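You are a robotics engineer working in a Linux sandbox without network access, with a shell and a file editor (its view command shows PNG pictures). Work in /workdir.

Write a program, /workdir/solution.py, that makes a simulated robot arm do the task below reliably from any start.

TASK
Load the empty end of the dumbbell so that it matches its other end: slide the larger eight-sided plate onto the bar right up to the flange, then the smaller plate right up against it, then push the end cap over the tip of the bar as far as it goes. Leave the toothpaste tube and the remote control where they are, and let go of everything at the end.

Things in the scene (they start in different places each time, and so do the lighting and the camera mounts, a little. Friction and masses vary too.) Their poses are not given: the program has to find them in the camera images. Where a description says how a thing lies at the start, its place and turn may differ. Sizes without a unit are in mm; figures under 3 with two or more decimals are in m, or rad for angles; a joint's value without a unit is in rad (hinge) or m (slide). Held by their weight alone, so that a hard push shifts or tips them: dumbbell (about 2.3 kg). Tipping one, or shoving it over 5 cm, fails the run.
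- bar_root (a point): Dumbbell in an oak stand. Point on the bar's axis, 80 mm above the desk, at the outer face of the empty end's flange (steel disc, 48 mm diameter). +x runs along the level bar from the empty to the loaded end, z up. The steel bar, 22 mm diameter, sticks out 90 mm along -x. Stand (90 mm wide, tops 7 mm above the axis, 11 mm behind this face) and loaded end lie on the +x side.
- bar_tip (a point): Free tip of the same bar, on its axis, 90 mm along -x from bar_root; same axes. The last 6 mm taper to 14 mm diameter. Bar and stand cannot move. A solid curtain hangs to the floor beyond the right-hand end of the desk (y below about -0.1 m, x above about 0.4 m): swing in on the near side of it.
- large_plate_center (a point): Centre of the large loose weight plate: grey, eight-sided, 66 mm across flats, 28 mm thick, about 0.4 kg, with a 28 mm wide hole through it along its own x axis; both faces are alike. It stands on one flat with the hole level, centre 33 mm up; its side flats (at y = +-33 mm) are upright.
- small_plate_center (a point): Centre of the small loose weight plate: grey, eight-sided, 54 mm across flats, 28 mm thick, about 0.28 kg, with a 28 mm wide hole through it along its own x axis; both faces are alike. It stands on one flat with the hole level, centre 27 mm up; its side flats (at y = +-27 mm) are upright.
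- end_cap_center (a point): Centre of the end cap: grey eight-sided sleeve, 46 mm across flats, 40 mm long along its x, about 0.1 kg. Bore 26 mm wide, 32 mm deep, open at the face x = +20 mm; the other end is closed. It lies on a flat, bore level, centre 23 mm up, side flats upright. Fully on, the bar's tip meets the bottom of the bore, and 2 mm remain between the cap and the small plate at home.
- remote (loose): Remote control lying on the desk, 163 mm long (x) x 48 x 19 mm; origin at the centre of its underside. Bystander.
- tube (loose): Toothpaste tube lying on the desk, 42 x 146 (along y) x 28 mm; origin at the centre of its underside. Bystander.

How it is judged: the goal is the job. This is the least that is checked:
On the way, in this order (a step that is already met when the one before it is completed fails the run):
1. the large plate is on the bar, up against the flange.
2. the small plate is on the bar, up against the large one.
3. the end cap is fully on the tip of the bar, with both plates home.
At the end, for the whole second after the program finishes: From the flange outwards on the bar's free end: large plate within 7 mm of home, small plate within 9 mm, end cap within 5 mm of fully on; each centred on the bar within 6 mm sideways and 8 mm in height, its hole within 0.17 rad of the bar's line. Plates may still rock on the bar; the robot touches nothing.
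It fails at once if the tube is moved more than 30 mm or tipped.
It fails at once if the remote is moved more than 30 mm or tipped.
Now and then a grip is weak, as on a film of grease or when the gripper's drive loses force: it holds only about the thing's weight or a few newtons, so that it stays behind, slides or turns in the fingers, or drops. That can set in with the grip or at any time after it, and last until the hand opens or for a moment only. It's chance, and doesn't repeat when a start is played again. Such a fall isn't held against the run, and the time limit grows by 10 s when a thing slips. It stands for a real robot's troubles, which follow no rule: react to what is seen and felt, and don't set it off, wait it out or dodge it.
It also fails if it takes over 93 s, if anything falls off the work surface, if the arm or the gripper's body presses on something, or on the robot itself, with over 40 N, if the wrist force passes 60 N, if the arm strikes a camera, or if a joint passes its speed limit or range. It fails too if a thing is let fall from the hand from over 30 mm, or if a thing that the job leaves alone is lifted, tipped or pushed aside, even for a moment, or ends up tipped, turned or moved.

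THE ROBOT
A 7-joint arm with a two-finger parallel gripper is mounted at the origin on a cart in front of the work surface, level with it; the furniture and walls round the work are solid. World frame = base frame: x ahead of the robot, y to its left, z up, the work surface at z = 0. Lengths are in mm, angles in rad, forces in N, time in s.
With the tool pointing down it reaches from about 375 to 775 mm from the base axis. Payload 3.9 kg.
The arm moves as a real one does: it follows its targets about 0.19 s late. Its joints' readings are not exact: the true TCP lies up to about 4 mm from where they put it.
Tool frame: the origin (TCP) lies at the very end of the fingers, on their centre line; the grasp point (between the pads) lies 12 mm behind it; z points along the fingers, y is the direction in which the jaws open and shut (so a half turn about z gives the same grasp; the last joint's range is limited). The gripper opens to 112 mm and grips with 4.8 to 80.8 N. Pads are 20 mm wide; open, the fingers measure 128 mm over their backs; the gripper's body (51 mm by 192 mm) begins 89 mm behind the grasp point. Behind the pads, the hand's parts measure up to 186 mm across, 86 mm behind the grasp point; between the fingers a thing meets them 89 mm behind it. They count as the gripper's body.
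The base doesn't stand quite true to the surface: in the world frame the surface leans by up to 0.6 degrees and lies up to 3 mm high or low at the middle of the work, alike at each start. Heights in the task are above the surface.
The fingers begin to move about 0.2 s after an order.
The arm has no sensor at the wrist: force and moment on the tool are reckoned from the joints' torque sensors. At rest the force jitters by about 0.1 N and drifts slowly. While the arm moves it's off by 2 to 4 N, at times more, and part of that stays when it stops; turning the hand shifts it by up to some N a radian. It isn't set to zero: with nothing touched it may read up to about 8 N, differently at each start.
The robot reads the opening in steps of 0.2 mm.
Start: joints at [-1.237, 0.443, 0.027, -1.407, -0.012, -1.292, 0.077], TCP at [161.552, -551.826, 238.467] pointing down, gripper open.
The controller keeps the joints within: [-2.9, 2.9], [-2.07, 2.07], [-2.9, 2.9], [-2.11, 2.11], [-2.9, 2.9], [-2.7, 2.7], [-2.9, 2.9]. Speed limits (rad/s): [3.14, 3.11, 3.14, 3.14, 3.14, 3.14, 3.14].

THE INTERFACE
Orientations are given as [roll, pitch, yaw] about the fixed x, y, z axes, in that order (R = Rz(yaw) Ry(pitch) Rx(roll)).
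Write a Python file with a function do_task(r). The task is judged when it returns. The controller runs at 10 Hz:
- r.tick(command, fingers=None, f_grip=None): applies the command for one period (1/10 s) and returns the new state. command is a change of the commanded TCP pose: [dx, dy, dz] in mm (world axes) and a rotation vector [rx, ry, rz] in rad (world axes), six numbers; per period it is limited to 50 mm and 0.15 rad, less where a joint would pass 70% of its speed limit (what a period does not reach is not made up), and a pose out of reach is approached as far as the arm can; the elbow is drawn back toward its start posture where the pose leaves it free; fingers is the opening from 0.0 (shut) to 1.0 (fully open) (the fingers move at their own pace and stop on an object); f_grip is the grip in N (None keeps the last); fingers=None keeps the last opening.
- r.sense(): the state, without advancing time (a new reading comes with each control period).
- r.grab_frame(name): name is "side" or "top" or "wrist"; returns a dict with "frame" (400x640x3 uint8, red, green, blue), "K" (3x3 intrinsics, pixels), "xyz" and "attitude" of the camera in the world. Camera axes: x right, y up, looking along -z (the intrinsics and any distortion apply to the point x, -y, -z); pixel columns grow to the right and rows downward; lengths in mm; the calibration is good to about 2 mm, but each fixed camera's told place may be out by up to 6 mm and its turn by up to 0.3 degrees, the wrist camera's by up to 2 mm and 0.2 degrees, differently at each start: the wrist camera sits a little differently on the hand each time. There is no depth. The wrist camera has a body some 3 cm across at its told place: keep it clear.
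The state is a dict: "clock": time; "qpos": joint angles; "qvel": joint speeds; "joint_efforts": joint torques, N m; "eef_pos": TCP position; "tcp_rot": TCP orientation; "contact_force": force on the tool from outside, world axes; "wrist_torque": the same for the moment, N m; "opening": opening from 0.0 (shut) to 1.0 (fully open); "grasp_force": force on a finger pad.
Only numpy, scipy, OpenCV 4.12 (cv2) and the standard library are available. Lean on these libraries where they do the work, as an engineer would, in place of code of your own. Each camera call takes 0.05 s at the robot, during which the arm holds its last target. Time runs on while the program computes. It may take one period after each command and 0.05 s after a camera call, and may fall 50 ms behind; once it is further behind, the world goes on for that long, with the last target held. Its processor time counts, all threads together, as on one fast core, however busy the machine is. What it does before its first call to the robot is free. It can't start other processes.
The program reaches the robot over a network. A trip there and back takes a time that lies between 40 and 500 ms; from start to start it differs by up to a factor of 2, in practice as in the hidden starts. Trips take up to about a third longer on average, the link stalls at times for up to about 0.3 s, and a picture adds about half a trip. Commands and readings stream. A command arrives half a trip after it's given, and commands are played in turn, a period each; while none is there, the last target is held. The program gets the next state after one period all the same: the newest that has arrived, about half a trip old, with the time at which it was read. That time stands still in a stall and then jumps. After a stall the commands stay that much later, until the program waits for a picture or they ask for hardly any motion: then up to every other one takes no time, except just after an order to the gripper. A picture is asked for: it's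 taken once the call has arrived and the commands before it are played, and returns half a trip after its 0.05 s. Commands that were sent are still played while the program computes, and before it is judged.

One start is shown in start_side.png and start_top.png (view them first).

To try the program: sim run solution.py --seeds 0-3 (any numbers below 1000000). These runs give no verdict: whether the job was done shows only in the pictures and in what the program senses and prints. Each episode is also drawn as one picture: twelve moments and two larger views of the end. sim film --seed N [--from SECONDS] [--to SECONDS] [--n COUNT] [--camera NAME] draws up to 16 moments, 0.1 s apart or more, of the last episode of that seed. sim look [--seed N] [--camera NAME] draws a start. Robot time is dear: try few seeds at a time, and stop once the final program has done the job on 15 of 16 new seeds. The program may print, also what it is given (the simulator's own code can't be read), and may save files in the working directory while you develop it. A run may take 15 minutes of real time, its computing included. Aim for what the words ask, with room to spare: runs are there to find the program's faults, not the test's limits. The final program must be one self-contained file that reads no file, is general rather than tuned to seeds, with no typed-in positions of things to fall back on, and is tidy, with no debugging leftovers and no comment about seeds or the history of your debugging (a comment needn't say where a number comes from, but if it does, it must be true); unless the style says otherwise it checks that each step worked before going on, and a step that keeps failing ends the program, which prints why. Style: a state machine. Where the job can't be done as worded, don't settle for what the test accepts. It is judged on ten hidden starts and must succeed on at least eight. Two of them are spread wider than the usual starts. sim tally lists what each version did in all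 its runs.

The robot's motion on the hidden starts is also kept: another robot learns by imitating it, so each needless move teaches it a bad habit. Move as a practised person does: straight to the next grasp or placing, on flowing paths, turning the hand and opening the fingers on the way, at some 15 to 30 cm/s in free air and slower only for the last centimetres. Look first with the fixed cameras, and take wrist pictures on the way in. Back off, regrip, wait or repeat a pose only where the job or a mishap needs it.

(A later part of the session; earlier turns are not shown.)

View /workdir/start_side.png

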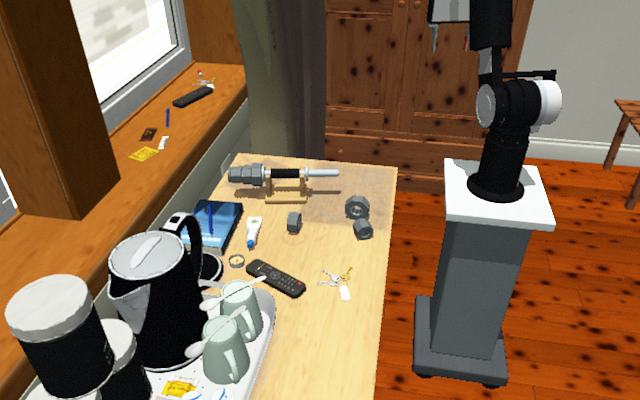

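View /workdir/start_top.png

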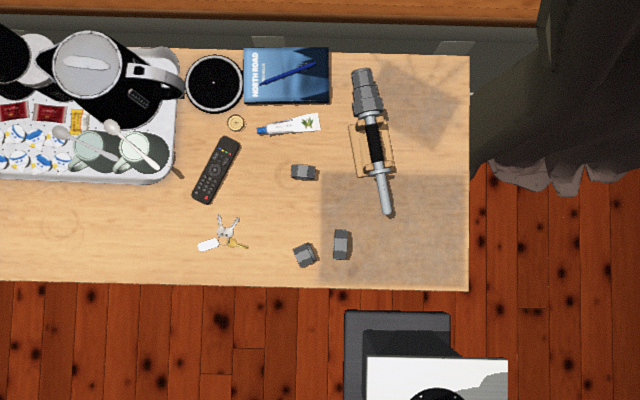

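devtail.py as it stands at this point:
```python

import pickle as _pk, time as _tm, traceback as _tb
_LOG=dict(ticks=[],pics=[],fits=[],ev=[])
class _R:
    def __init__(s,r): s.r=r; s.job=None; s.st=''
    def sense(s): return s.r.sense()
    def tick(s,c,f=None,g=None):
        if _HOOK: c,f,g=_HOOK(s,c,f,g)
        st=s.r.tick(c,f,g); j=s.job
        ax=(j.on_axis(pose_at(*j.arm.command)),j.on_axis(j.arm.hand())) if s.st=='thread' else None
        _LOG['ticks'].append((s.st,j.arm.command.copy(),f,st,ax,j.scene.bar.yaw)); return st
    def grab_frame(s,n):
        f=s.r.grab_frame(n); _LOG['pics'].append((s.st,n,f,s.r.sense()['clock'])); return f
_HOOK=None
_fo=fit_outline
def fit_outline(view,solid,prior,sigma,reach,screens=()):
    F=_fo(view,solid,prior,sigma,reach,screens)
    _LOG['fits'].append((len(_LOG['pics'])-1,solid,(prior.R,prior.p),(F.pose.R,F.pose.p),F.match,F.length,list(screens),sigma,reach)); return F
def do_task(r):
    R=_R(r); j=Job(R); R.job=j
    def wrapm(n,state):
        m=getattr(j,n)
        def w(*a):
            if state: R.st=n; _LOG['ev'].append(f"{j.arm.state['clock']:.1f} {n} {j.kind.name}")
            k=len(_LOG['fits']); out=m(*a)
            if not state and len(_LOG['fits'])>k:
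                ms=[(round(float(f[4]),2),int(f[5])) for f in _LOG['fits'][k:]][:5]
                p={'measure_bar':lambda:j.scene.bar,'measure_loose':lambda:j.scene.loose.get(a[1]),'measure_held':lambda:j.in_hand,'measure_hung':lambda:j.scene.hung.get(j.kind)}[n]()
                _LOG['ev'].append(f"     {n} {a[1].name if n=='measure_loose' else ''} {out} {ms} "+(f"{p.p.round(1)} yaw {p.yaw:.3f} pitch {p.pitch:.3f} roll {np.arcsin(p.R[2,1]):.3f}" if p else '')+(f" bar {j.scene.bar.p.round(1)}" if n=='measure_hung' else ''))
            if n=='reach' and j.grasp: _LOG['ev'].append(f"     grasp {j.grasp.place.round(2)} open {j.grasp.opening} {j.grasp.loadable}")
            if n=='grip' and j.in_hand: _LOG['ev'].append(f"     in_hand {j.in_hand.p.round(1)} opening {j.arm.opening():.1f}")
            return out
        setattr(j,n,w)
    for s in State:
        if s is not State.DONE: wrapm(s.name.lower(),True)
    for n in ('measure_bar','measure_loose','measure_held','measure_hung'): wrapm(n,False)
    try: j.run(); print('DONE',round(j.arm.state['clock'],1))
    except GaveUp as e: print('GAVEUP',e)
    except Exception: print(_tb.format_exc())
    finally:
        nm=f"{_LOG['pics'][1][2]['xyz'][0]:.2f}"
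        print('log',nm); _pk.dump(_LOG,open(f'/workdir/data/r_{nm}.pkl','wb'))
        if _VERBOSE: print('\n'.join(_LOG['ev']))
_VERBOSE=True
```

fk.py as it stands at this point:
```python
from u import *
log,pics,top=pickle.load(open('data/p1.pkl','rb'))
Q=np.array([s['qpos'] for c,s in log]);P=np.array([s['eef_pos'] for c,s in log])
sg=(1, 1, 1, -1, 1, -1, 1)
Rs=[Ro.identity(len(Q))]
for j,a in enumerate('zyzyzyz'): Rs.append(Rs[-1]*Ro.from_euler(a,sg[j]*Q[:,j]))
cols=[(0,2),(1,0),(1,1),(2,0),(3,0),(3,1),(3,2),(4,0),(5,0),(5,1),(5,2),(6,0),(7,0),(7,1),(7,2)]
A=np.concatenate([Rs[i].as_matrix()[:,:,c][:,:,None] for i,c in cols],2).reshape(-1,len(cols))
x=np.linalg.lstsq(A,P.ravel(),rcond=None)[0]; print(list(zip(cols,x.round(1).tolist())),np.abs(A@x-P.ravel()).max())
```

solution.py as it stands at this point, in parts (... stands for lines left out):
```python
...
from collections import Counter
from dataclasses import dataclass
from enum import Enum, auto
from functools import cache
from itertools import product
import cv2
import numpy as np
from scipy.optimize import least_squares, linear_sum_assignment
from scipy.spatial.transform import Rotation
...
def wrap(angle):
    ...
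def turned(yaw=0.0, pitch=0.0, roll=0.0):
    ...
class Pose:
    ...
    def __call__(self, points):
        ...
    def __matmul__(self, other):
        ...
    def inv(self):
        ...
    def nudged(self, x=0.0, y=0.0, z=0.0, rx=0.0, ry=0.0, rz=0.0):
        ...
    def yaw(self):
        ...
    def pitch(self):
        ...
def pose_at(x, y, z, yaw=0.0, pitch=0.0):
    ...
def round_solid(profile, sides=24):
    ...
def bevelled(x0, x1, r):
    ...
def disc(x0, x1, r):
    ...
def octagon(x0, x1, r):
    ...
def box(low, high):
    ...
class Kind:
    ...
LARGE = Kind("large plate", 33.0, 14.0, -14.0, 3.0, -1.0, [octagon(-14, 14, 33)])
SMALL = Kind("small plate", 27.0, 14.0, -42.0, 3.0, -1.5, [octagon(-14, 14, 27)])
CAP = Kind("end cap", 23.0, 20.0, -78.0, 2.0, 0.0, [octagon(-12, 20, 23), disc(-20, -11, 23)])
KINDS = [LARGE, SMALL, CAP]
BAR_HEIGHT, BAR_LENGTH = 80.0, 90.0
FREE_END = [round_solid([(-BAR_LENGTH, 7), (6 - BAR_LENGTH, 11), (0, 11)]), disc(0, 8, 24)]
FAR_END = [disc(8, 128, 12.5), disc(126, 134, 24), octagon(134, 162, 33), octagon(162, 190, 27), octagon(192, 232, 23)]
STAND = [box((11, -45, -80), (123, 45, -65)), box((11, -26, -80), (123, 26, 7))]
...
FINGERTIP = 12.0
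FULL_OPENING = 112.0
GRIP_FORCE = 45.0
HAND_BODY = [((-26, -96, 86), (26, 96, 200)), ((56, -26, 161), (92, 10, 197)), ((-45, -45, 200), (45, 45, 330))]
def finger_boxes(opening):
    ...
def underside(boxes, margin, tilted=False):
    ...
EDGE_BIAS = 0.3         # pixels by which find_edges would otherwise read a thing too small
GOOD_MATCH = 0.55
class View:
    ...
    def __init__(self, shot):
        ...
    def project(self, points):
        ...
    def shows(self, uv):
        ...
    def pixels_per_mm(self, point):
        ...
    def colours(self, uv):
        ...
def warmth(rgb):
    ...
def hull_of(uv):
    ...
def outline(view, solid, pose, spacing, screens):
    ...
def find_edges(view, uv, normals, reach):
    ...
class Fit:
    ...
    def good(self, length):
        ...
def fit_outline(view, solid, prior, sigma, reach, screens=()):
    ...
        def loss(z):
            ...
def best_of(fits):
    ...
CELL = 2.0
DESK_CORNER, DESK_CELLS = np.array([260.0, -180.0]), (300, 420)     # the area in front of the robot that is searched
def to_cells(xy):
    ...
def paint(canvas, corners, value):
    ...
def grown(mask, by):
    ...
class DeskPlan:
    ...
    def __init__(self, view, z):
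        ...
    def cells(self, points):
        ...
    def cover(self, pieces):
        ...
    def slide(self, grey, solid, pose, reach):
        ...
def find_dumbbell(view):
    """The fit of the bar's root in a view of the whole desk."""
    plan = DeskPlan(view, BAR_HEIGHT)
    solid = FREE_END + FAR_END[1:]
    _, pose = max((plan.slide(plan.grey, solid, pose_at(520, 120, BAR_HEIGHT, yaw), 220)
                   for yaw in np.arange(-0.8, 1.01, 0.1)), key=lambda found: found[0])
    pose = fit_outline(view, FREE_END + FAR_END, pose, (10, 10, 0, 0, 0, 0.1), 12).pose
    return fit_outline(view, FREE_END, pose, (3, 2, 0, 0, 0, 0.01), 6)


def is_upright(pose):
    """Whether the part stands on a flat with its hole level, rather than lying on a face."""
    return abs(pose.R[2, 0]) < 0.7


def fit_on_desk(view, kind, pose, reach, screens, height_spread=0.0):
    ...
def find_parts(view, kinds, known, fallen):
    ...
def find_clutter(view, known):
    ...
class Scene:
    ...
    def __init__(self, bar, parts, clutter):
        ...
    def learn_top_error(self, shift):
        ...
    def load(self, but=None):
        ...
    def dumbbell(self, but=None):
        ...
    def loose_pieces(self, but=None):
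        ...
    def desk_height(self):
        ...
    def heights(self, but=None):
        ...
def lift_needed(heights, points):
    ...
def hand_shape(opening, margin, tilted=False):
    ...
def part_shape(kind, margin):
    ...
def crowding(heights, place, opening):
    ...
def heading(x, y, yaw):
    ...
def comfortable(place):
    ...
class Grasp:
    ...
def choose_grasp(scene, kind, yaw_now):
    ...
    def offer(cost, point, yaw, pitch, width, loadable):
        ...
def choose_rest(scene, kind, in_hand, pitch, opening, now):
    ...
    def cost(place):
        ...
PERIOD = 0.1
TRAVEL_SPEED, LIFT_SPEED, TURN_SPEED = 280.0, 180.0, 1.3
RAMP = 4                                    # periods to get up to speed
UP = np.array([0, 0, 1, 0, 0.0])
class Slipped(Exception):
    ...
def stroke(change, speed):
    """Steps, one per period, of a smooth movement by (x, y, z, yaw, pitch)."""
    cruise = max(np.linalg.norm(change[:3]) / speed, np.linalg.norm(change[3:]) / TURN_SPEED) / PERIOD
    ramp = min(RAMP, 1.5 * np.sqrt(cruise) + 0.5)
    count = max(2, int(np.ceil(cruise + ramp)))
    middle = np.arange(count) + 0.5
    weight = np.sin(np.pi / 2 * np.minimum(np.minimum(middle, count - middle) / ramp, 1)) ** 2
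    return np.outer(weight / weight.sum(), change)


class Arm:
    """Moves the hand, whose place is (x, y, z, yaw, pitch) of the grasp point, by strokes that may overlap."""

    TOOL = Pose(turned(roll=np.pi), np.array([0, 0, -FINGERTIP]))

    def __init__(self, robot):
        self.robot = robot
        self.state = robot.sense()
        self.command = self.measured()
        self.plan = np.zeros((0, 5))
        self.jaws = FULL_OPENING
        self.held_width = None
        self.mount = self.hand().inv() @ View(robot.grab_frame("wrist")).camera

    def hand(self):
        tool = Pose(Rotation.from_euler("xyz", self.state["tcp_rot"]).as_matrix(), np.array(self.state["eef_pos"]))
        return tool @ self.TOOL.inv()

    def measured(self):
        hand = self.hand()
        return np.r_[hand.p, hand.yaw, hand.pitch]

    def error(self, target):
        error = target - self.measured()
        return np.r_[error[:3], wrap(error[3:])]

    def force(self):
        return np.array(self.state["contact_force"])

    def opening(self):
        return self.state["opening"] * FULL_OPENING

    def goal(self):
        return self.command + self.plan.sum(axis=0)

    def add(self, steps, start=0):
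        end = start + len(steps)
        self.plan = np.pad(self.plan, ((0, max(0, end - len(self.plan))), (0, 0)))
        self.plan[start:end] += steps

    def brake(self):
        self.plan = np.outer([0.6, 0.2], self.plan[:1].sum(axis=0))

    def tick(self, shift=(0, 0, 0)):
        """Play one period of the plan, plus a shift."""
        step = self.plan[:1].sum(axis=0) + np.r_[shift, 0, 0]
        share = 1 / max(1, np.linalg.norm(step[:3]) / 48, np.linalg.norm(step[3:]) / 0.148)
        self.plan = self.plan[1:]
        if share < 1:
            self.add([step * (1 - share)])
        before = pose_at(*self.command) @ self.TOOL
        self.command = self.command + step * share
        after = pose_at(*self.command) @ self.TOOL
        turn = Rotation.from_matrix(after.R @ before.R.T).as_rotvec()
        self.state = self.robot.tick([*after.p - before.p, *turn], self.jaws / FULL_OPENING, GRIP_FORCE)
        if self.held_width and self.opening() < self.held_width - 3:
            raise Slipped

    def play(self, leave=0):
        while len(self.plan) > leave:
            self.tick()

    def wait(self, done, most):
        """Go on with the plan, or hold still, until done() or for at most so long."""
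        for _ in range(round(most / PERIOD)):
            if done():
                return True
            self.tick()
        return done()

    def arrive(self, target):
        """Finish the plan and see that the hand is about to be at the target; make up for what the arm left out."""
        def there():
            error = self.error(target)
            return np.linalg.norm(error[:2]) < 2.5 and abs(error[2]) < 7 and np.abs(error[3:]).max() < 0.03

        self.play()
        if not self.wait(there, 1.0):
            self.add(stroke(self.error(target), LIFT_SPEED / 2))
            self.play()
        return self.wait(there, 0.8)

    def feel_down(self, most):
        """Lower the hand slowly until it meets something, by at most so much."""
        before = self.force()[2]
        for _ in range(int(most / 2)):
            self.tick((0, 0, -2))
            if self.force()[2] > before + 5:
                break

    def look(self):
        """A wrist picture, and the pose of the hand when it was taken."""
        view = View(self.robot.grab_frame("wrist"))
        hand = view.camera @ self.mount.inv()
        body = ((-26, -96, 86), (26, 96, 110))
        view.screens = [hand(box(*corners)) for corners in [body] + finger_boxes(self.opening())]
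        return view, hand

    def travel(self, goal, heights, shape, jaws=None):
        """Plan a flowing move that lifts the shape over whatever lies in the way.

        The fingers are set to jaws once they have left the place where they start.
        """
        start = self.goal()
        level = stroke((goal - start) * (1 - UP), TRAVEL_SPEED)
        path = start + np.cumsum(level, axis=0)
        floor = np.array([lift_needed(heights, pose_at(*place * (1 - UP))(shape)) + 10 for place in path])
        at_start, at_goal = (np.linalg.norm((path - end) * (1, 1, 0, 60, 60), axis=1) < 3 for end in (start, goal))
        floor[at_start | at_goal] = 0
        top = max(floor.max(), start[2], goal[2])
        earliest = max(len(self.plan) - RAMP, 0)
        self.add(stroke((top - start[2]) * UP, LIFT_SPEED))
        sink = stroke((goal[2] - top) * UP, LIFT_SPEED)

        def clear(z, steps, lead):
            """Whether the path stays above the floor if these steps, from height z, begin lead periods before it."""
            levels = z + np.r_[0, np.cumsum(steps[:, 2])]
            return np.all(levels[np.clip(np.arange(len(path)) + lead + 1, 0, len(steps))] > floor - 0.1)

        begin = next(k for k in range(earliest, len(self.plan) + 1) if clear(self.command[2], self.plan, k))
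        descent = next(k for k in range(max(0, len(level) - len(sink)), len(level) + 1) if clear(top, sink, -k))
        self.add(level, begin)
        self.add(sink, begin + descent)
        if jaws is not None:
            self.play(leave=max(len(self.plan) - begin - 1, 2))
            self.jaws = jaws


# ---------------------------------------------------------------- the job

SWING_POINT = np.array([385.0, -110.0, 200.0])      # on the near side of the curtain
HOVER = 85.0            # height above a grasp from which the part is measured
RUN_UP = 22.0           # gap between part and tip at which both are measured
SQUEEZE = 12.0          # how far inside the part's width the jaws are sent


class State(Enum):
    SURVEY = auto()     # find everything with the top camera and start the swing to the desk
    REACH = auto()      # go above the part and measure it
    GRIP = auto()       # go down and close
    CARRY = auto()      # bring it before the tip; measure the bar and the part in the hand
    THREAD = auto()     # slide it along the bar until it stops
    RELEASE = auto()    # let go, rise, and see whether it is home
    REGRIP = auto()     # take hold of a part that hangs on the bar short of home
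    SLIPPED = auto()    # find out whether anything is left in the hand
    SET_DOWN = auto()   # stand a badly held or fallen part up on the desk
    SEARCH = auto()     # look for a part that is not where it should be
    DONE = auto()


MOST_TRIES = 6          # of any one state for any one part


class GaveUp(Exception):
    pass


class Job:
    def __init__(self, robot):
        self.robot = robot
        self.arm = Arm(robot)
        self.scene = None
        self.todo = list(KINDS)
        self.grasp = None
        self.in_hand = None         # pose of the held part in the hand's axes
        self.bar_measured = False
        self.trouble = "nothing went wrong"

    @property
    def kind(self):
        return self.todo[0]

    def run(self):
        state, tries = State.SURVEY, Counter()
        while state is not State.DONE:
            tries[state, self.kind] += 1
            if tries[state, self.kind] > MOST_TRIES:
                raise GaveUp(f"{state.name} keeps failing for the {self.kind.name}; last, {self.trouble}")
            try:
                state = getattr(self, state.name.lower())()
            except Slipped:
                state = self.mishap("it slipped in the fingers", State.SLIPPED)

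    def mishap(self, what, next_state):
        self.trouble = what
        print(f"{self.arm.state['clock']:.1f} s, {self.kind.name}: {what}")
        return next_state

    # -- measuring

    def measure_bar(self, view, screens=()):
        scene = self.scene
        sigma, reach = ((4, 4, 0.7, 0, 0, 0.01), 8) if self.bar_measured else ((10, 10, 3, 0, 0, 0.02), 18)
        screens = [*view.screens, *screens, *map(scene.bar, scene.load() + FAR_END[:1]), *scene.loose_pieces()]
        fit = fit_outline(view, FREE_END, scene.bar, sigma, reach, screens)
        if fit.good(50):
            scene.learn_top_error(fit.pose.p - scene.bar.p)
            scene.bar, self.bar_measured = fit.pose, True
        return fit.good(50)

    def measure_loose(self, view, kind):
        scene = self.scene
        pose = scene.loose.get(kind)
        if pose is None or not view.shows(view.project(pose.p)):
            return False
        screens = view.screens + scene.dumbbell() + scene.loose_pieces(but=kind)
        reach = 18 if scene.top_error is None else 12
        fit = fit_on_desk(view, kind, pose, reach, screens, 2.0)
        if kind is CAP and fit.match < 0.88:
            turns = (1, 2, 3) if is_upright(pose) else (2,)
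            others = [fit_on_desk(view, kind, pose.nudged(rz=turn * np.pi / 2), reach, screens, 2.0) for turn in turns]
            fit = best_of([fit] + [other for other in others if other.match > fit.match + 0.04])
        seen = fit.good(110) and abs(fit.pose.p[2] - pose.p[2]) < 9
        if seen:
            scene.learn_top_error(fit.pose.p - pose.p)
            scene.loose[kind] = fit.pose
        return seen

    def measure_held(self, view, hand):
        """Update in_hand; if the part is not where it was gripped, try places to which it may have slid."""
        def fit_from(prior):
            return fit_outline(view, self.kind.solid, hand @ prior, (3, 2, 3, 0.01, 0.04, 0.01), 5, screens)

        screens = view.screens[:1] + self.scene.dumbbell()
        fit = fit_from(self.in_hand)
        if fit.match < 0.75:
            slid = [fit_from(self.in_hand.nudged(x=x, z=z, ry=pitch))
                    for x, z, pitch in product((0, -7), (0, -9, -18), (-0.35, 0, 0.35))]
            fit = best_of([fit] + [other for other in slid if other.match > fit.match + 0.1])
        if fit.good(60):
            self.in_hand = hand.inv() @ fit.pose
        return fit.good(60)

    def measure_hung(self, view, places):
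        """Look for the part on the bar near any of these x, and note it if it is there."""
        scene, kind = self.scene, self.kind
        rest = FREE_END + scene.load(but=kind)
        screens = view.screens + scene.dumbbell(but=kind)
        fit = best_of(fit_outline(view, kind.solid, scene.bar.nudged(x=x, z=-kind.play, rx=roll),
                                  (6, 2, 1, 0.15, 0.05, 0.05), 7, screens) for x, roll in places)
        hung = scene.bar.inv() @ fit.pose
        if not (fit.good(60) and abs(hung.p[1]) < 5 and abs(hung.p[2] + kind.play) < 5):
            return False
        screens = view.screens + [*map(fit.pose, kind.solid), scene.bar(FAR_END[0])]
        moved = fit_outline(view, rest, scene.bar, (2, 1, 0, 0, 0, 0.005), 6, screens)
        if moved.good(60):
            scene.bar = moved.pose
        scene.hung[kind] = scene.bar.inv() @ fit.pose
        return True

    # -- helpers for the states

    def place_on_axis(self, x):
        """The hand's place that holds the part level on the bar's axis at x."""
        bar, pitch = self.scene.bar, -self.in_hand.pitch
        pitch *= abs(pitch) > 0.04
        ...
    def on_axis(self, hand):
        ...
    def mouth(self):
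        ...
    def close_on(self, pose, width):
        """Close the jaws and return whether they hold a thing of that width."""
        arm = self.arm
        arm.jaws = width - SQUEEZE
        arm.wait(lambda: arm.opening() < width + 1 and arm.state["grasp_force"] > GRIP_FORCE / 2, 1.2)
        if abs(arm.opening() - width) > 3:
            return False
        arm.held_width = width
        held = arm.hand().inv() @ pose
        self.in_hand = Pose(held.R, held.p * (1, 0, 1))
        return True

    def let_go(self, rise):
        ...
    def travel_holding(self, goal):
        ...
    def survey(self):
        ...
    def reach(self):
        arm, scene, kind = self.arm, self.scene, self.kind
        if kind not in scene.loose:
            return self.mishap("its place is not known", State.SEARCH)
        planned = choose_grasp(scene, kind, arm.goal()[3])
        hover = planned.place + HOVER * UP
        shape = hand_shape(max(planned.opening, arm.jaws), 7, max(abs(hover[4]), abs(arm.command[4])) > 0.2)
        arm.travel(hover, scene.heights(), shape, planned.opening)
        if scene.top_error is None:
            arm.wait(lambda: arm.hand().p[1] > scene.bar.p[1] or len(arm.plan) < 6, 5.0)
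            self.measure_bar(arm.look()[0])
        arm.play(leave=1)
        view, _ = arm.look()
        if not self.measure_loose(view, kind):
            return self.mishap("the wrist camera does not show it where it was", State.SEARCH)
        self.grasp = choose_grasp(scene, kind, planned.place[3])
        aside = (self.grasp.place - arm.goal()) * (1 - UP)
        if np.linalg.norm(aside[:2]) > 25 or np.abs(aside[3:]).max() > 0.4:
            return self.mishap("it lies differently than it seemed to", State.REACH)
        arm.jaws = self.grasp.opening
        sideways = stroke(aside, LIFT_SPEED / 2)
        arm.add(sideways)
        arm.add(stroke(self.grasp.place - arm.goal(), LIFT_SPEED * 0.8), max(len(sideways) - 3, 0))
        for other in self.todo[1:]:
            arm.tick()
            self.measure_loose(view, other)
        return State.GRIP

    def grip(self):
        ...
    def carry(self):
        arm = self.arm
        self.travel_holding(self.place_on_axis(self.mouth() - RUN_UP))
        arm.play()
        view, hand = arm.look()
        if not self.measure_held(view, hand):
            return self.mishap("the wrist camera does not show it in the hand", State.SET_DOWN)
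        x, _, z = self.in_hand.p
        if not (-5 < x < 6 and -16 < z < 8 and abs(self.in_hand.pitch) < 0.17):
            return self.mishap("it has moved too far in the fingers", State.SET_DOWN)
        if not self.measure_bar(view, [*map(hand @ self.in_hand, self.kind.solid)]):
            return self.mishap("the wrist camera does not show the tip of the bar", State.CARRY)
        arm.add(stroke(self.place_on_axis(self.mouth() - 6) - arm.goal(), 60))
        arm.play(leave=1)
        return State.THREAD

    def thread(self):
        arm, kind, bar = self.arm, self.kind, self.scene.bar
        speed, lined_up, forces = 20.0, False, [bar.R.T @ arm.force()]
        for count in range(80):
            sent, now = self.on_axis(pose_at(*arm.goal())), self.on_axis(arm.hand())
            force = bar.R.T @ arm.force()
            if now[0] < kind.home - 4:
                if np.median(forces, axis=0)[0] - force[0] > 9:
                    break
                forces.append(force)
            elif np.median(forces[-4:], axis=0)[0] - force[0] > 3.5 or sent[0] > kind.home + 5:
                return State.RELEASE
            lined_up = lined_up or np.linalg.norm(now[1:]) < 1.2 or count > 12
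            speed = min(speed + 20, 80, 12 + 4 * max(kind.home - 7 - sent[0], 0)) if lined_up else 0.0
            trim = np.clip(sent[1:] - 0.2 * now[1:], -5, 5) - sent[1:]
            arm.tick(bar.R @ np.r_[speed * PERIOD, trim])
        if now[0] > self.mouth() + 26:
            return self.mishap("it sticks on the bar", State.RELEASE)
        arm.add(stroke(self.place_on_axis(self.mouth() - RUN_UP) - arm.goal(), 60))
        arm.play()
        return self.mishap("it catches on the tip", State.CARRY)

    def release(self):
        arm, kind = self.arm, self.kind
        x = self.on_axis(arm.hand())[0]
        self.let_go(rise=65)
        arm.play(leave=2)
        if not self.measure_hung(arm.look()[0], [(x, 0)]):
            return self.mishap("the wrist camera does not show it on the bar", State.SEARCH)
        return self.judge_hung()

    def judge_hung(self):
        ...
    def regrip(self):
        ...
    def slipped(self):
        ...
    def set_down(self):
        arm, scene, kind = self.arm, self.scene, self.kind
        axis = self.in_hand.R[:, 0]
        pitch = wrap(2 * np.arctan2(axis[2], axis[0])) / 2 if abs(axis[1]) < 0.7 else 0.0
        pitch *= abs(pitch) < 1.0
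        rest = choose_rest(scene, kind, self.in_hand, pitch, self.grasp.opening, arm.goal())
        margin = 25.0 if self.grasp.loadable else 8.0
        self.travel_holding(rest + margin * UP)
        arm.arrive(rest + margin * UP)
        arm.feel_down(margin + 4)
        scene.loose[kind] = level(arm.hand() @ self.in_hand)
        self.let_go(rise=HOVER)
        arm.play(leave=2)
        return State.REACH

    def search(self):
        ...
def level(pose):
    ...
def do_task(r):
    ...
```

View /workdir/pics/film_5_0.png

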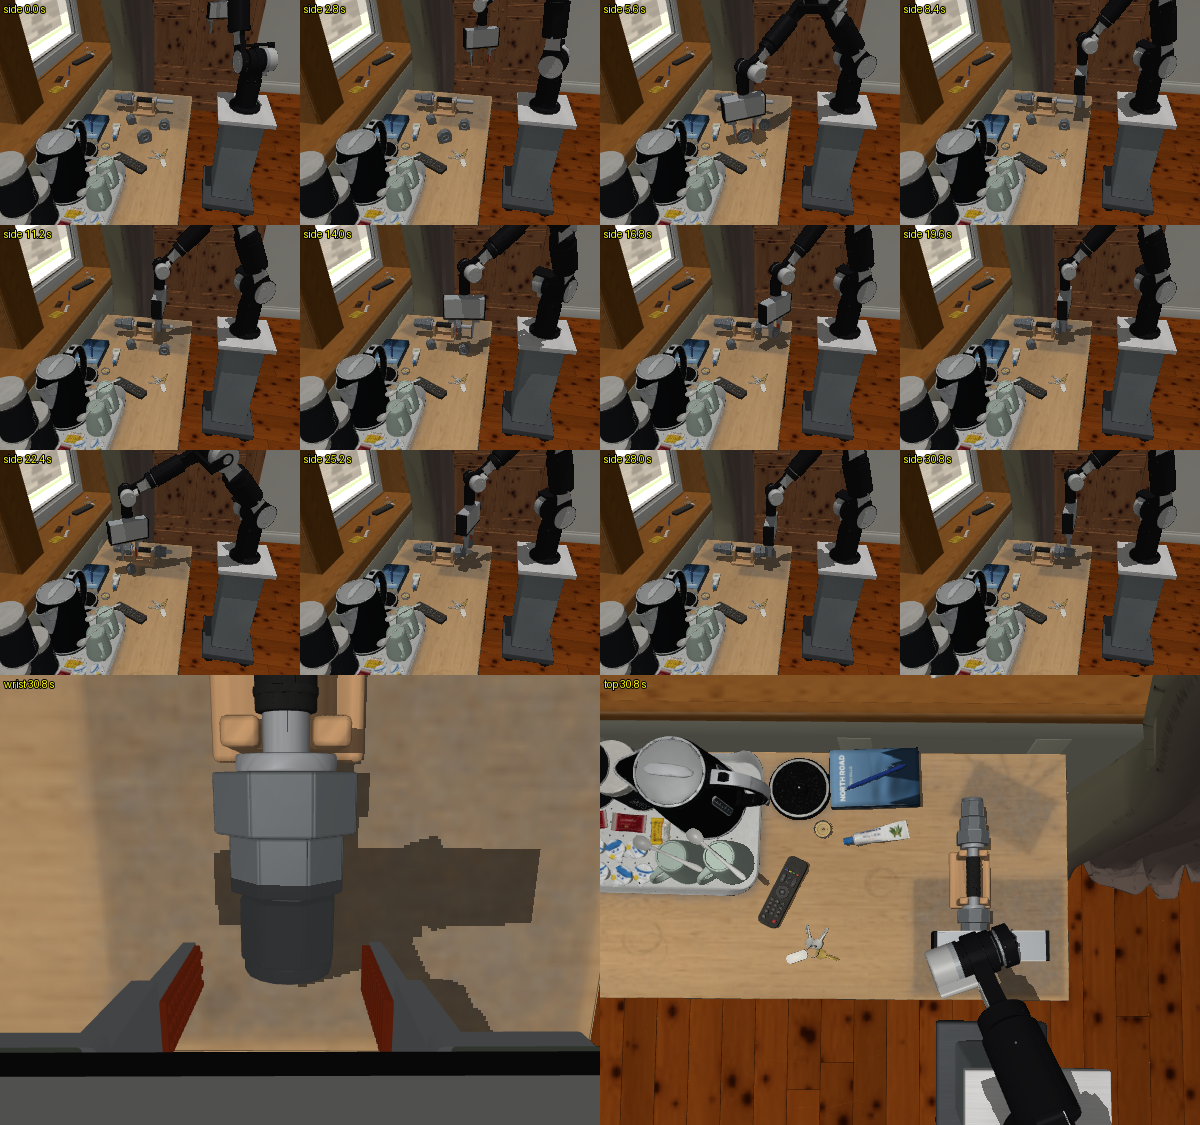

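```bash
cd /workdir; cat > vw.py <<'E'
from solution import *
import pickle,sys
def montage(nm,sel=None,cols=3):
    L=pickle.load(open(f'data/r_{nm}.pkl','rb')); o=[]
    for i,(st,n,f,t) in enumerate(L['pics']):
        if i<2 and not sel or (sel and i not in sel): continue
        im=f['frame'][...,::-1].copy(); v=View(f); best={}
        for k,sol,pr,po,m,l,scr,sg,re in L['fits']:
            key=tuple(np.round(np.concatenate(sol).max(0)))+(len(sol),)
            if k==i and l and m>best.get(key,[0])[0]: best[key]=(m,sol,Pose(*po),scr)
        for m,sol,P,scr in best.values():
            pts,nn=outline(v,sol,P,3,scr)
            for q in v.project(P(pts)): cv2.circle(im,tuple(q.round().astype(int).tolist()),1,(0,255,0) if m>.55 else (0,0,255),-1)
        cv2.putText(im,f'{i} {st} {t:.1f} '+' '.join(f'{b[0]:.2f}' for b in best.values()),(5,390),0,.7,(0,255,255),2); o.append(im)
    o+=[o[0]*0]*(-len(o)%cols)
    cv2.imwrite('m.png',np.vstack([np.hstack(o[i:i+cols]) for i in range(0,len(o),cols)]))
if __name__=='__main__': montage(sys.argv[1],[int(a) for a in sys.argv[2:]])
E
python3 vw.py 417.50; python3 -c "
from solution import *
import pickle
log,pics,top=pickle.load(open('data/p1.pkl','rb'))
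for t,n,f,s,i in pics:
  if n=='wrist' and t in('a','moving','lim'):
    v=View(f);F=fit_outline(v,FREE_END,pose_at(485,151,81,.02),(5,5,3,0,0,.02),10)
    if F.length>150:
      x=np.arange(10,45,.5); g=v.colours(v.project(F.pose([[[a,y,11] for a in x] for y in(-4,0,4)])))[...,1].mean(0); print(t,F.match,v.camera.p,dict(zip(x[20:50:2].tolist(),g[20:50:2].round().tolist())))
"
```

View /workdir/m.png

```text
a 0.8952662445103382 [473.4745932   91.34067596 391.24882938] {20.0: 176.0, 21.0: 169.0, 22.0: 171.0, 23.0: 176.0, 24.0: 176.0, 25.0: 177.0, 26.0: 95.0, 27.0: 21.0, 28.0: 26.0, 29.0: 28.0, 30.0: 28.0, 31.0: 27.0, 32.0: 27.0, 33.0: 26.0, 34.0: 24.0}
moving 0.9089574104352922 [471.50980493  98.53134669 384.10544885] {20.0: 174.0, 21.0: 174.0, 22.0: 174.0, 23.0: 173.0, 24.0: 172.0, 25.0: 166.0, 26.0: 90.0, 27.0: 20.0, 28.0: 28.0, 29.0: 27.0, 30.0: 28.0, 31.0: 28.0, 32.0: 28.0, 33.0: 26.0, 34.0: 22.0}
moving 0.8865685571834265 [455.66891591 216.25946161 341.11059066] {20.0: 162.0, 21.0: 162.0, 22.0: 162.0, 23.0: 162.0, 24.0: 161.0, 25.0: 163.0, 26.0: 74.0, 27.0: 16.0, 28.0: 25.0, 29.0: 26.0, 30.0: 26.0, 31.0: 26.0, 32.0: 27.0, 33.0: 26.0, 34.0: 15.0}
moving 0.2195893219665735 [529.09373144 353.93541956 345.80395498] {20.0: 145.0, 21.0: 145.0, 22.0: 145.0, 23.0: 146.0, 24.0: 145.0, 25.0: 148.0, 26.0: 84.0, 27.0: 23.0, 28.0: 24.0, 29.0: 24.0, 30.0: 25.0, 31.0: 24.0, 32.0: 24.0, 33.0: 19.0, 34.0: 25.0}
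lim 0.9020380528514053 [404.92700974 305.95676109 362.03283582] {20.0: 86.0, 21.0: 83.0, 22.0: 84.0, 23.0: 91.0, 24.0: 90.0, 25.0: 131.0, 26.0: 68.0, 27.0: 13.0, 28.0: 24.0, 29.0: 27.0, 30.0: 26.0, 31.0: 25.0, 32.0: 26.0, 33.0: 26.0, 34.0: 20.0}
```

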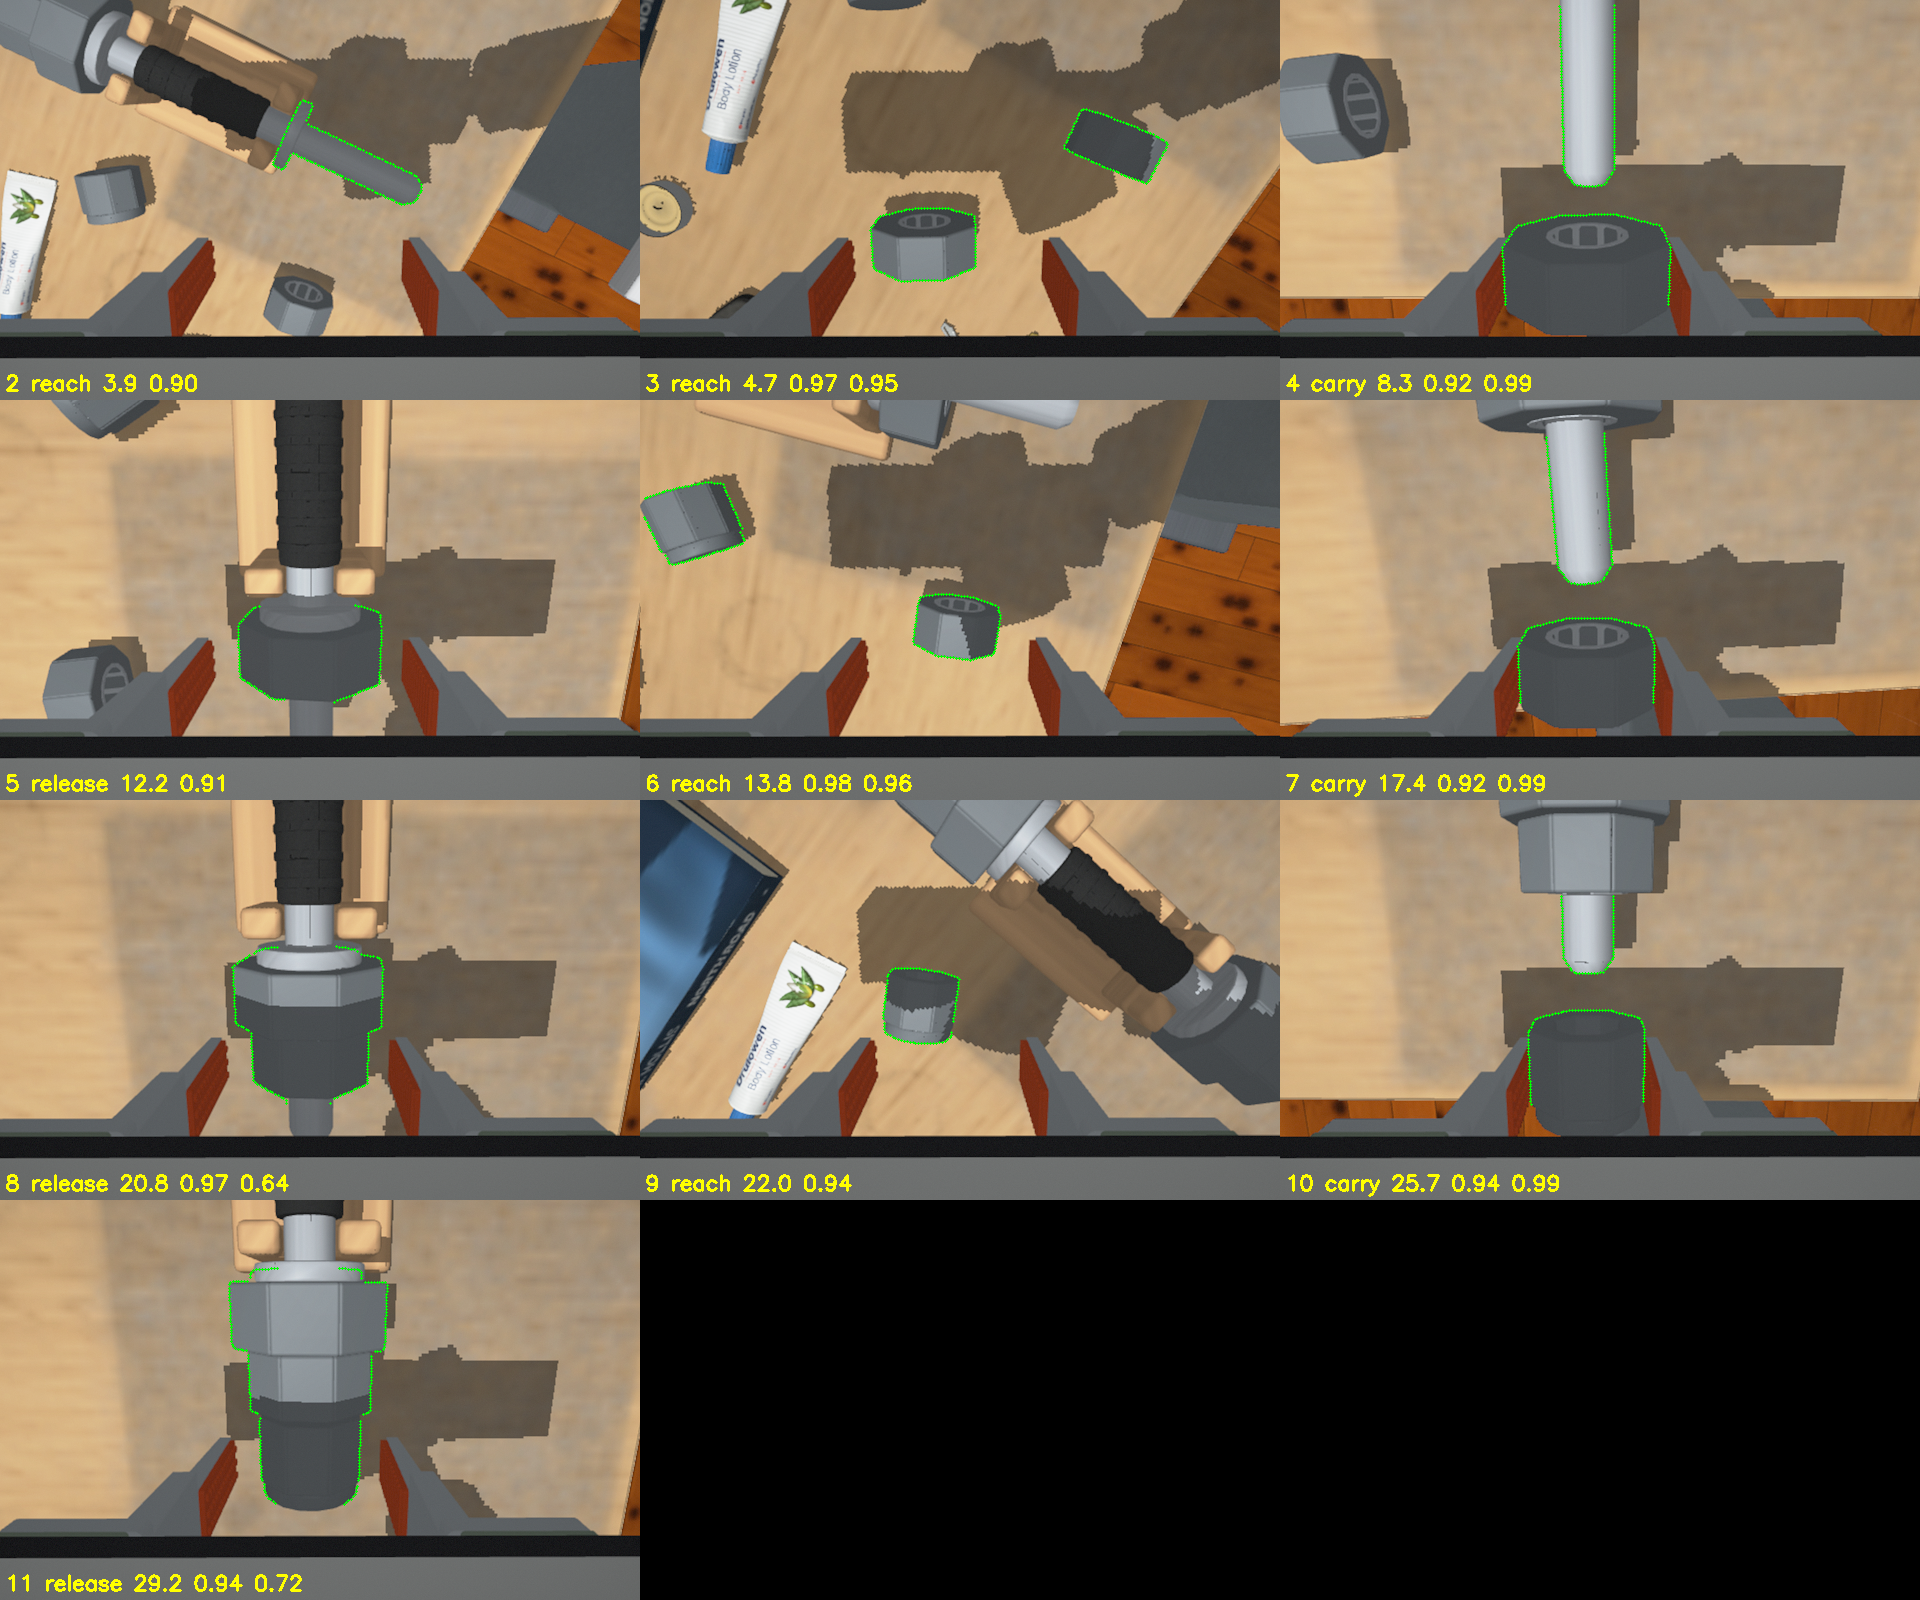

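```bash
cd /workdir; python3 - <<'E'
s=open('solution.py').read()
def rep(a,b):
    global s
    assert s.count(a)==1,(s.count(a),a); s=s.replace(a,b)
import re
s=re.sub(r"FAR_END = .*\n",'''WRAP_START = 26.0       # x at which the black wrap of the handle begins
FAR_END = [disc(8, 126, 11), disc(WRAP_START, 108, 14), disc(126, 134, 24),
           octagon(134, 162, 33), octagon(162, 190, 27), octagon(192, 232, 23)]
''',s,1)
rep("solid = FREE_END + FAR_END[1:]","solid = FREE_END + FAR_END[2:]")
rep("body = ((-26, -96, 86), (26, 96, 110))","body = ((-26, -96, 97), (26, 96, 110))")
rep('''def is_upright(pose):''','''def find_shove(view, bar):
    """How far the dumbbell has moved along its axis, by the edge of the handle's wrap; 0 if that is not seen."""
    along = np.arange(-8, 14, 0.25)
    uv = view.project(bar([[(WRAP_START + x, y, 13) for x in along] for y in (-4, -2, 0, 2, 4)]))
    shown = view.shows(uv).all(axis=0)
    if shown.sum() < 20:
        return 0.0
    shade = view.colours(uv).mean(axis=(0, 2))[shown]
    dark = np.percentile(shade[-8:], 50)
    steel = np.flatnonzero(shade > max(2 * dark, dark + 20))
    if not len(steel) or steel[-1] > len(shade) - 8:
        return 0.0
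    near = slice(max(steel[-1] - 6, 0), steel[-1] + 4)
    return along[shown][near][np.argmin(np.gradient(shade)[near])]


def is_upright(pose):''')
i=s.index("    def measure_hung("); j=s.index("    # -- helpers for the states")
s=s[:i]+'''    def measure_hung(self, view, places):
        """Look for the part on the bar near any of these (x, roll), and note it if it is there."""
        scene, kind = self.scene, self.kind
        shove = find_shove(view, scene.bar)
        scene.bar = scene.bar.nudged(x=shove)
        screens = view.screens + scene.dumbbell(but=kind)
        fit = best_of(fit_outline(view, kind.solid, scene.bar.nudged(x=x - shove, z=-kind.play, rx=roll),
                                  (6, 2, 0.5, 0.15, 0.05, 0.05), 7, screens) for x, roll in places)
        hung = scene.bar.inv() @ fit.pose
        seen = fit.good(50) and abs(hung.p[1]) < 5 and abs(hung.p[2] + kind.play) < 5
        if seen:
            scene.hung[kind] = hung
        return seen

'''+s[j:]
rep("abs(error[2]) < 7","abs(error[2]) < 11")
rep('''        arm.wait(lambda: arm.opening() < width + 1 and arm.state["grasp_force"] > GRIP_FORCE / 2, 1.2)
        if abs(arm.opening() - width) > 3:
            return False
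        arm.held_width = width
        held = arm.hand().inv() @ pose
''','''        arm.add(stroke(1.5 * UP, 15), 2)        # keeps the closing hand from pressing the part down
        arm.wait(lambda: arm.opening() < width + 1, 1.2)
        if abs(arm.opening() - width) > 3:
            return False
        arm.held_width = width
        held = arm.hand().inv() @ pose
''')
rep('''        arm.add(stroke(self.place_on_axis(self.mouth() - 6) - arm.goal(), 60))
        arm.play(leave=1)
        return State.THREAD
''','''        arm.add(stroke(self.place_on_axis(self.on_axis(pose_at(*arm.goal()))[0]) - arm.goal(), 60))
        return State.THREAD
''')
i=s.index("    def thread("); j=s.index("    def release(")
s=s[:i]+'''    def thread(self):
        arm, kind, bar = self.arm, self.kind, self.scene.bar
        speed, forces = 10.0, []
        for count in range(80):
            sent, now = self.on_axis(pose_at(*arm.goal())), self.on_axis(arm.hand())
            forces.append(bar.R[:, 0] @ arm.force())
            push = np.median(forces[-9:-2] or forces) - np.array(forces[-2:])
            if now[0] > kind.home - 3 and (push[-1] > SEAT_FORCE or now[0] > kind.home + 1.5):
                arm.add([np.r_[bar.R[:, 0] * min(now[0] + 1 - sent[0], 0), 0, 0]])
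                return State.RELEASE
            if (now[0] > self.mouth() - 3 and push.min() > JAM_FORCE) or sent[0] > kind.home + 12:
                break
            limit = 50 if sent[0] < self.mouth() + 8 else 90
            speed = min(speed + 20, limit, CREEP_SPEED + 4.5 * max(kind.home - 3 - sent[0], 0))
            if now[0] < self.mouth() and np.linalg.norm(now[1:]) > 2.5 and count < 15:
                speed = np.clip((self.mouth() - 3 - sent[0]) / PERIOD, 0, speed)
            trim = np.clip(sent[1:] - 0.2 * now[1:], -5, 5) - sent[1:] if count > 3 else np.zeros(2)
            arm.tick(bar.R @ np.r_[speed * PERIOD, trim])
        if now[0] > self.mouth() + 26:
            arm.add(stroke(np.r_[bar.R[:, 0] * (now[0] - sent[0]), 0, 0], LIFT_SPEED))
            return self.mishap("it sticks on the bar", State.RELEASE)
        arm.add(stroke(self.place_on_axis(self.mouth() - RUN_UP) - arm.goal(), 80))
        arm.play()
        return self.mishap("it catches on the tip", State.CARRY)

'''+s[j:]
rep('''SQUEEZE = 12.0          # how far inside the part's width the jaws are sent
''','''SQUEEZE = 12.0          # how far inside the part's width the jaws are sent
CREEP_SPEED = 9.0       # for the last millimetres on the bar
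SEAT_FORCE, JAM_FORCE = 2.2, 3.5        # small, since a light push already slides the stand
''')
rep('''        arm.play(leave=2)
        if not self.measure_hung''','''        arm.play(leave=1)
        if not self.measure_hung''')
open('solution.py','w').write(s)
E
cat solution.py devtail.py > dev.py; sim run dev.py --seeds 1-3
```

```text
seed 1: ran (29.86 s, 0.28 s of it while the program computed)
  peaks (forces smoothed over 0.04 s; joint_speed as a share of its limit): {'wrist_N': 6.86, 'joint_speed': 0.48}
  printed:
    DONE 28.5
    log 417.31
    0.0 survey large plate
    2.3 reach large plate
         measure_bar  True [(0.98, 199)] [602.1  63.8  80.3] yaw 0.393 pitch -0.000 roll 0.000
         measure_loose large plate True [(0.97, 202)] [507.2 286.7  33.5] yaw 2.548 pitch -0.000 roll 0.000
         measure_loose small plate False [(0.96, 110)] [456.4 351.3  27.3] yaw -0.107 pitch -0.000 roll 0.000
         grasp [506.34 287.24  33.54  -0.59   0.  ] open 84.0 True
    4.5 grip large plate
         in_hand [1.8 0.  0. ] opening 65.8
    5.8 carry large plate
         measure_held  True [(0.92, 179)] [2.2 1.  0.5] yaw 0.004 pitch -0.007 roll 0.009
         measure_bar  True [(0.99, 184)] [600.   63.3  79.6] yaw 0.395 pitch -0.000 roll 0.000
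    7.6 thread large plate
    10.1 release large plate
         measure_hung  True [(0.96, 132)] [-14.4  -0.9  -2.5] yaw 0.002 pitch -0.012 roll -0.053 bar [600.3  63.4  79.6]
    11.1 reach small plate
         measure_loose small plate True [(0.97, 178)] [453.1 349.9  28.3] yaw -0.101 pitch -0.000 roll 0.000
         measure_loose end cap False [(0.0, 0), (0.0, 0), (0.0, 0), (0.0, 0)] [345.7 404.9  23.3] yaw 2.348 pitch -0.000 roll 0.000
         grasp [ 4.5160e+02  3.5006e+02  2.8340e+01 -1.0000e-01  0.0000e+00] open 72.0 True
    12.9 grip small plate
         in_hand [ 1.   0.  -1.3] opening 53.8
    14.3 carry small plate
         measure_held  True [(0.91, 184)] [ 1.3  1.  -1.7] yaw 0.000 pitch -0.005 roll 0.001
         measure_bar  True [(0.99, 146)] [600.5  63.5  79.5] yaw 0.395 pitch -0.000 roll 0.000
    16.1 thread small plate
    18.5 release small plate
         measure_hung  True [(0.97, 83)] [-42.6   0.2  -2.8] yaw 0.001 pitch -0.004 roll -0.011 bar [600.7  63.6  79.5]
    19.5 reach end cap
         measure_loose end cap True [(0.95, 170)] [342.1 400.7  21.9] yaw 2.368 pitch -0.000 roll 0.000
         grasp [342.14 400.68  21.89   2.37   0.  ] open 64.0 True
    21.5 grip end cap
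         in_hand [ 0.5 -0.  -0.3] opening 45.7
    23.3 carry end cap
         measure_held  True [(0.87, 151)] [0.5 1.  0.7] yaw 0.001 pitch 0.012 roll 0.001
         measure_bar  True [(0.99, 91)] [600.7  64.1  79.4] yaw 0.395 pitch -0.000 roll 0.000
    25.4 thread end cap
    27.3 release end cap
         measure_hung  True [(0.94, 117)] [-78.   -0.1  -2.1] yaw -0.005 pitch -0.041 roll 0.006 bar [600.7  64.1  79.4]
seed 2: ran (30.99 s, 0.28 s of it while the program computed)
  peaks (forces smoothed over 0.04 s; joint_speed as a share of its limit): {'wrist_N': 7.71, 'joint_speed': 0.45}
  printed:
    DONE 29.6
    log 403.40
    0.0 survey large plate
    2.3 reach large plate
         measure_bar  True [(0.87, 310)] [612.8  65.5  80.3] yaw 0.046 pitch -0.000 roll 0.000
         measure_loose large plate True [(0.98, 207)] [524.4 374.   33. ] yaw 2.015 pitch -0.000 roll 0.000
         measure_loose small plate True [(0.94, 187)] [614.  299.8  25.1] yaw 2.929 pitch -0.000 roll 0.000
         measure_loose end cap True [(0.95, 166)] [530.9 239.1  21.2] yaw 2.976 pitch -0.000 roll 0.000
         grasp [524.01 374.9   32.96  -1.13   0.  ] open 84.0 True
    5.0 grip large plate
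         in_hand [ 0.4  0.  -0.2] opening 65.8
    6.2 carry large plate
         measure_held  True [(0.91, 175)] [ 1.  -0.8  0.6] yaw 0.002 pitch -0.001 roll 0.001
         measure_bar  True [(0.99, 179)] [612.7  62.9  79.3] yaw 0.050 pitch -0.000 roll 0.000
    8.0 thread large plate
    10.4 release large plate
         measure_hung  True [(0.96, 132)] [-14.6  -0.7  -2.5] yaw 0.000 pitch -0.006 roll -0.016 bar [613.   62.9  79.3]
    11.4 reach small plate
         measure_loose small plate True [(0.98, 178)] [612.2 298.1  26.9] yaw 2.934 pitch -0.000 roll 0.000
         measure_loose end cap False [(0.96, 54)] [530.9 239.1  21.2] yaw 2.976 pitch -0.000 roll 0.000
         grasp [ 6.1076e+02  2.9844e+02  2.6900e+01 -2.1000e-01  0.0000e+00] open 72.0 True
    12.9 grip small plate
         in_hand [ 1.2  0.  -1.3] opening 53.8
    14.3 carry small plate
         measure_held  True [(0.9, 185)] [ 1.8 -0.8 -0. ] yaw 0.001 pitch -0.002 roll -0.001
         measure_bar  True [(0.99, 145)] [612.9  63.   79.4] yaw 0.048 pitch -0.000 roll 0.000
    15.9 thread small plate
    18.1 release small plate
         measure_hung  True [(0.97, 84)] [-42.6   0.4  -2.6] yaw -0.009 pitch 0.006 roll 0.022 bar [613.2  63.   79.4]
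    19.1 reach end cap
         measure_loose end cap True [(0.9, 168)] [532.9 239.   20.3] yaw 2.985 pitch -0.000 roll 0.000
         grasp [532.94 239.04  20.27   2.99   0.  ] open 64.0 True
    21.9 grip end cap
         in_hand [-1.2 -0.  -0.5] opening 45.7
    23.6 carry end cap
         measure_held  True [(0.86, 140)] [-1.8 -0.7  1.6] yaw -0.002 pitch 0.032 roll 0.002
         measure_bar  True [(0.99, 89)] [613.2  63.2  79.2] yaw 0.048 pitch -0.000 roll 0.000
    26.5 thread end cap
    28.4 release end cap
         measure_hung  True [(0.92, 117)] [-78.5  -0.   -2.4] yaw 0.003 pitch -0.028 roll 0.011 bar [613.5  63.3  79.2]
seed 3: ran (29.87 s, 0.29 s of it while the program computed)
  peaks (forces smoothed over 0.04 s; joint_speed as a share of its limit): {'wrist_N': 20.98, 'joint_speed': 0.3}
  printed:
    DONE 28.5
    log 418.68
    0.0 survey large plate
    2.3 reach large plate
         measure_bar  True [(0.69, 82)] [506.6 125.5  81.1] yaw 0.243 pitch -0.000 roll 0.000
         measure_loose large plate True [(0.95, 204)] [672.1 261.9  37.2] yaw 0.403 pitch -0.000 roll 0.000
         grasp [6.7115e+02 2.6146e+02 3.7220e+01 4.0000e-01 0.0000e+00] open 78.0 True
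    4.8 grip large plate
         in_hand [2.8 0.  0.1] opening 65.8
    6.0 carry large plate
         measure_held  True [(0.81, 214)] [ 2.7 -0.4 -1.3] yaw 0.001 pitch -0.014 roll 0.004
         measure_bar  True [(0.99, 181)] [507.1 127.9  80.4] yaw 0.246 pitch -0.000 roll 0.000
    8.4 thread large plate
    11.1 release large plate
         measure_hung  True [(0.93, 130)] [-14.2  -1.7  -2.9] yaw -0.003 pitch -0.011 roll -0.112 bar [508.8 128.3  80.4]
    12.0 reach small plate
         measure_loose small plate True [(0.96, 180)] [498.4 447.6  30.1] yaw 2.767 pitch -0.000 roll 0.000
         measure_loose end cap False [(0.63, 38), (0.56, 30), (0.58, 40), (0.58, 40)] [366.  336.1  24.1] yaw 1.559 pitch -0.000 roll 0.000
         grasp [ 4.9699e+02  4.4813e+02  3.0090e+01 -3.7000e-01  0.0000e+00] open 72.0 True
    13.8 grip small plate
         in_hand [ 1.2  0.  -0.7] opening 53.8
    15.2 carry small plate
         measure_held  True [(0.91, 183)] [ 1.6 -0.4 -1.1] yaw 0.002 pitch -0.005 roll 0.008
         measure_bar  True [(0.99, 148)] [508.6 128.4  80. ] yaw 0.249 pitch -0.000 roll 0.000
    17.4 thread small plate
    19.7 release small plate
         measure_hung  True [(0.98, 83)] [-42.6  -0.7  -3.1] yaw -0.002 pitch -0.005 roll -0.023 bar [508.9 128.4  80. ]
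    20.6 reach end cap
         measure_loose end cap True [(0.97, 170)] [365.4 338.2  24.1] yaw 1.578 pitch -0.000 roll 0.000
         grasp [365.42 338.16  24.1    1.58   0.  ] open 64.0 True
    22.1 grip end cap
         in_hand [ 2.1 -0.  -0.5] opening 45.7
    23.7 carry end cap
         measure_held  True [(0.84, 164)] [ 1.9 -0.4 -1.5] yaw -0.000 pitch 0.004 roll 0.000
         measure_bar  True [(0.98, 89)] [509.  128.5  79.4] yaw 0.245 pitch -0.000 roll 0.000
    25.3 thread end cap
    27.4 release end cap
         measure_hung  True [(0.95, 117)] [-78.5  -0.5  -2.1] yaw -0.001 pitch -0.037 roll -0.010 bar [508.8 128.4  79.4]
seed 1 drawn, picture: /workdir/pics/film_8_1.png
seed 2 drawn, picture: /workdir/pics/film_8_2.png
seed 3 drawn, picture: /workdir/pics/film_8_3.png
3 run
<stdin>:6: DeprecationWarning: 'count' is passed as positional argument
```

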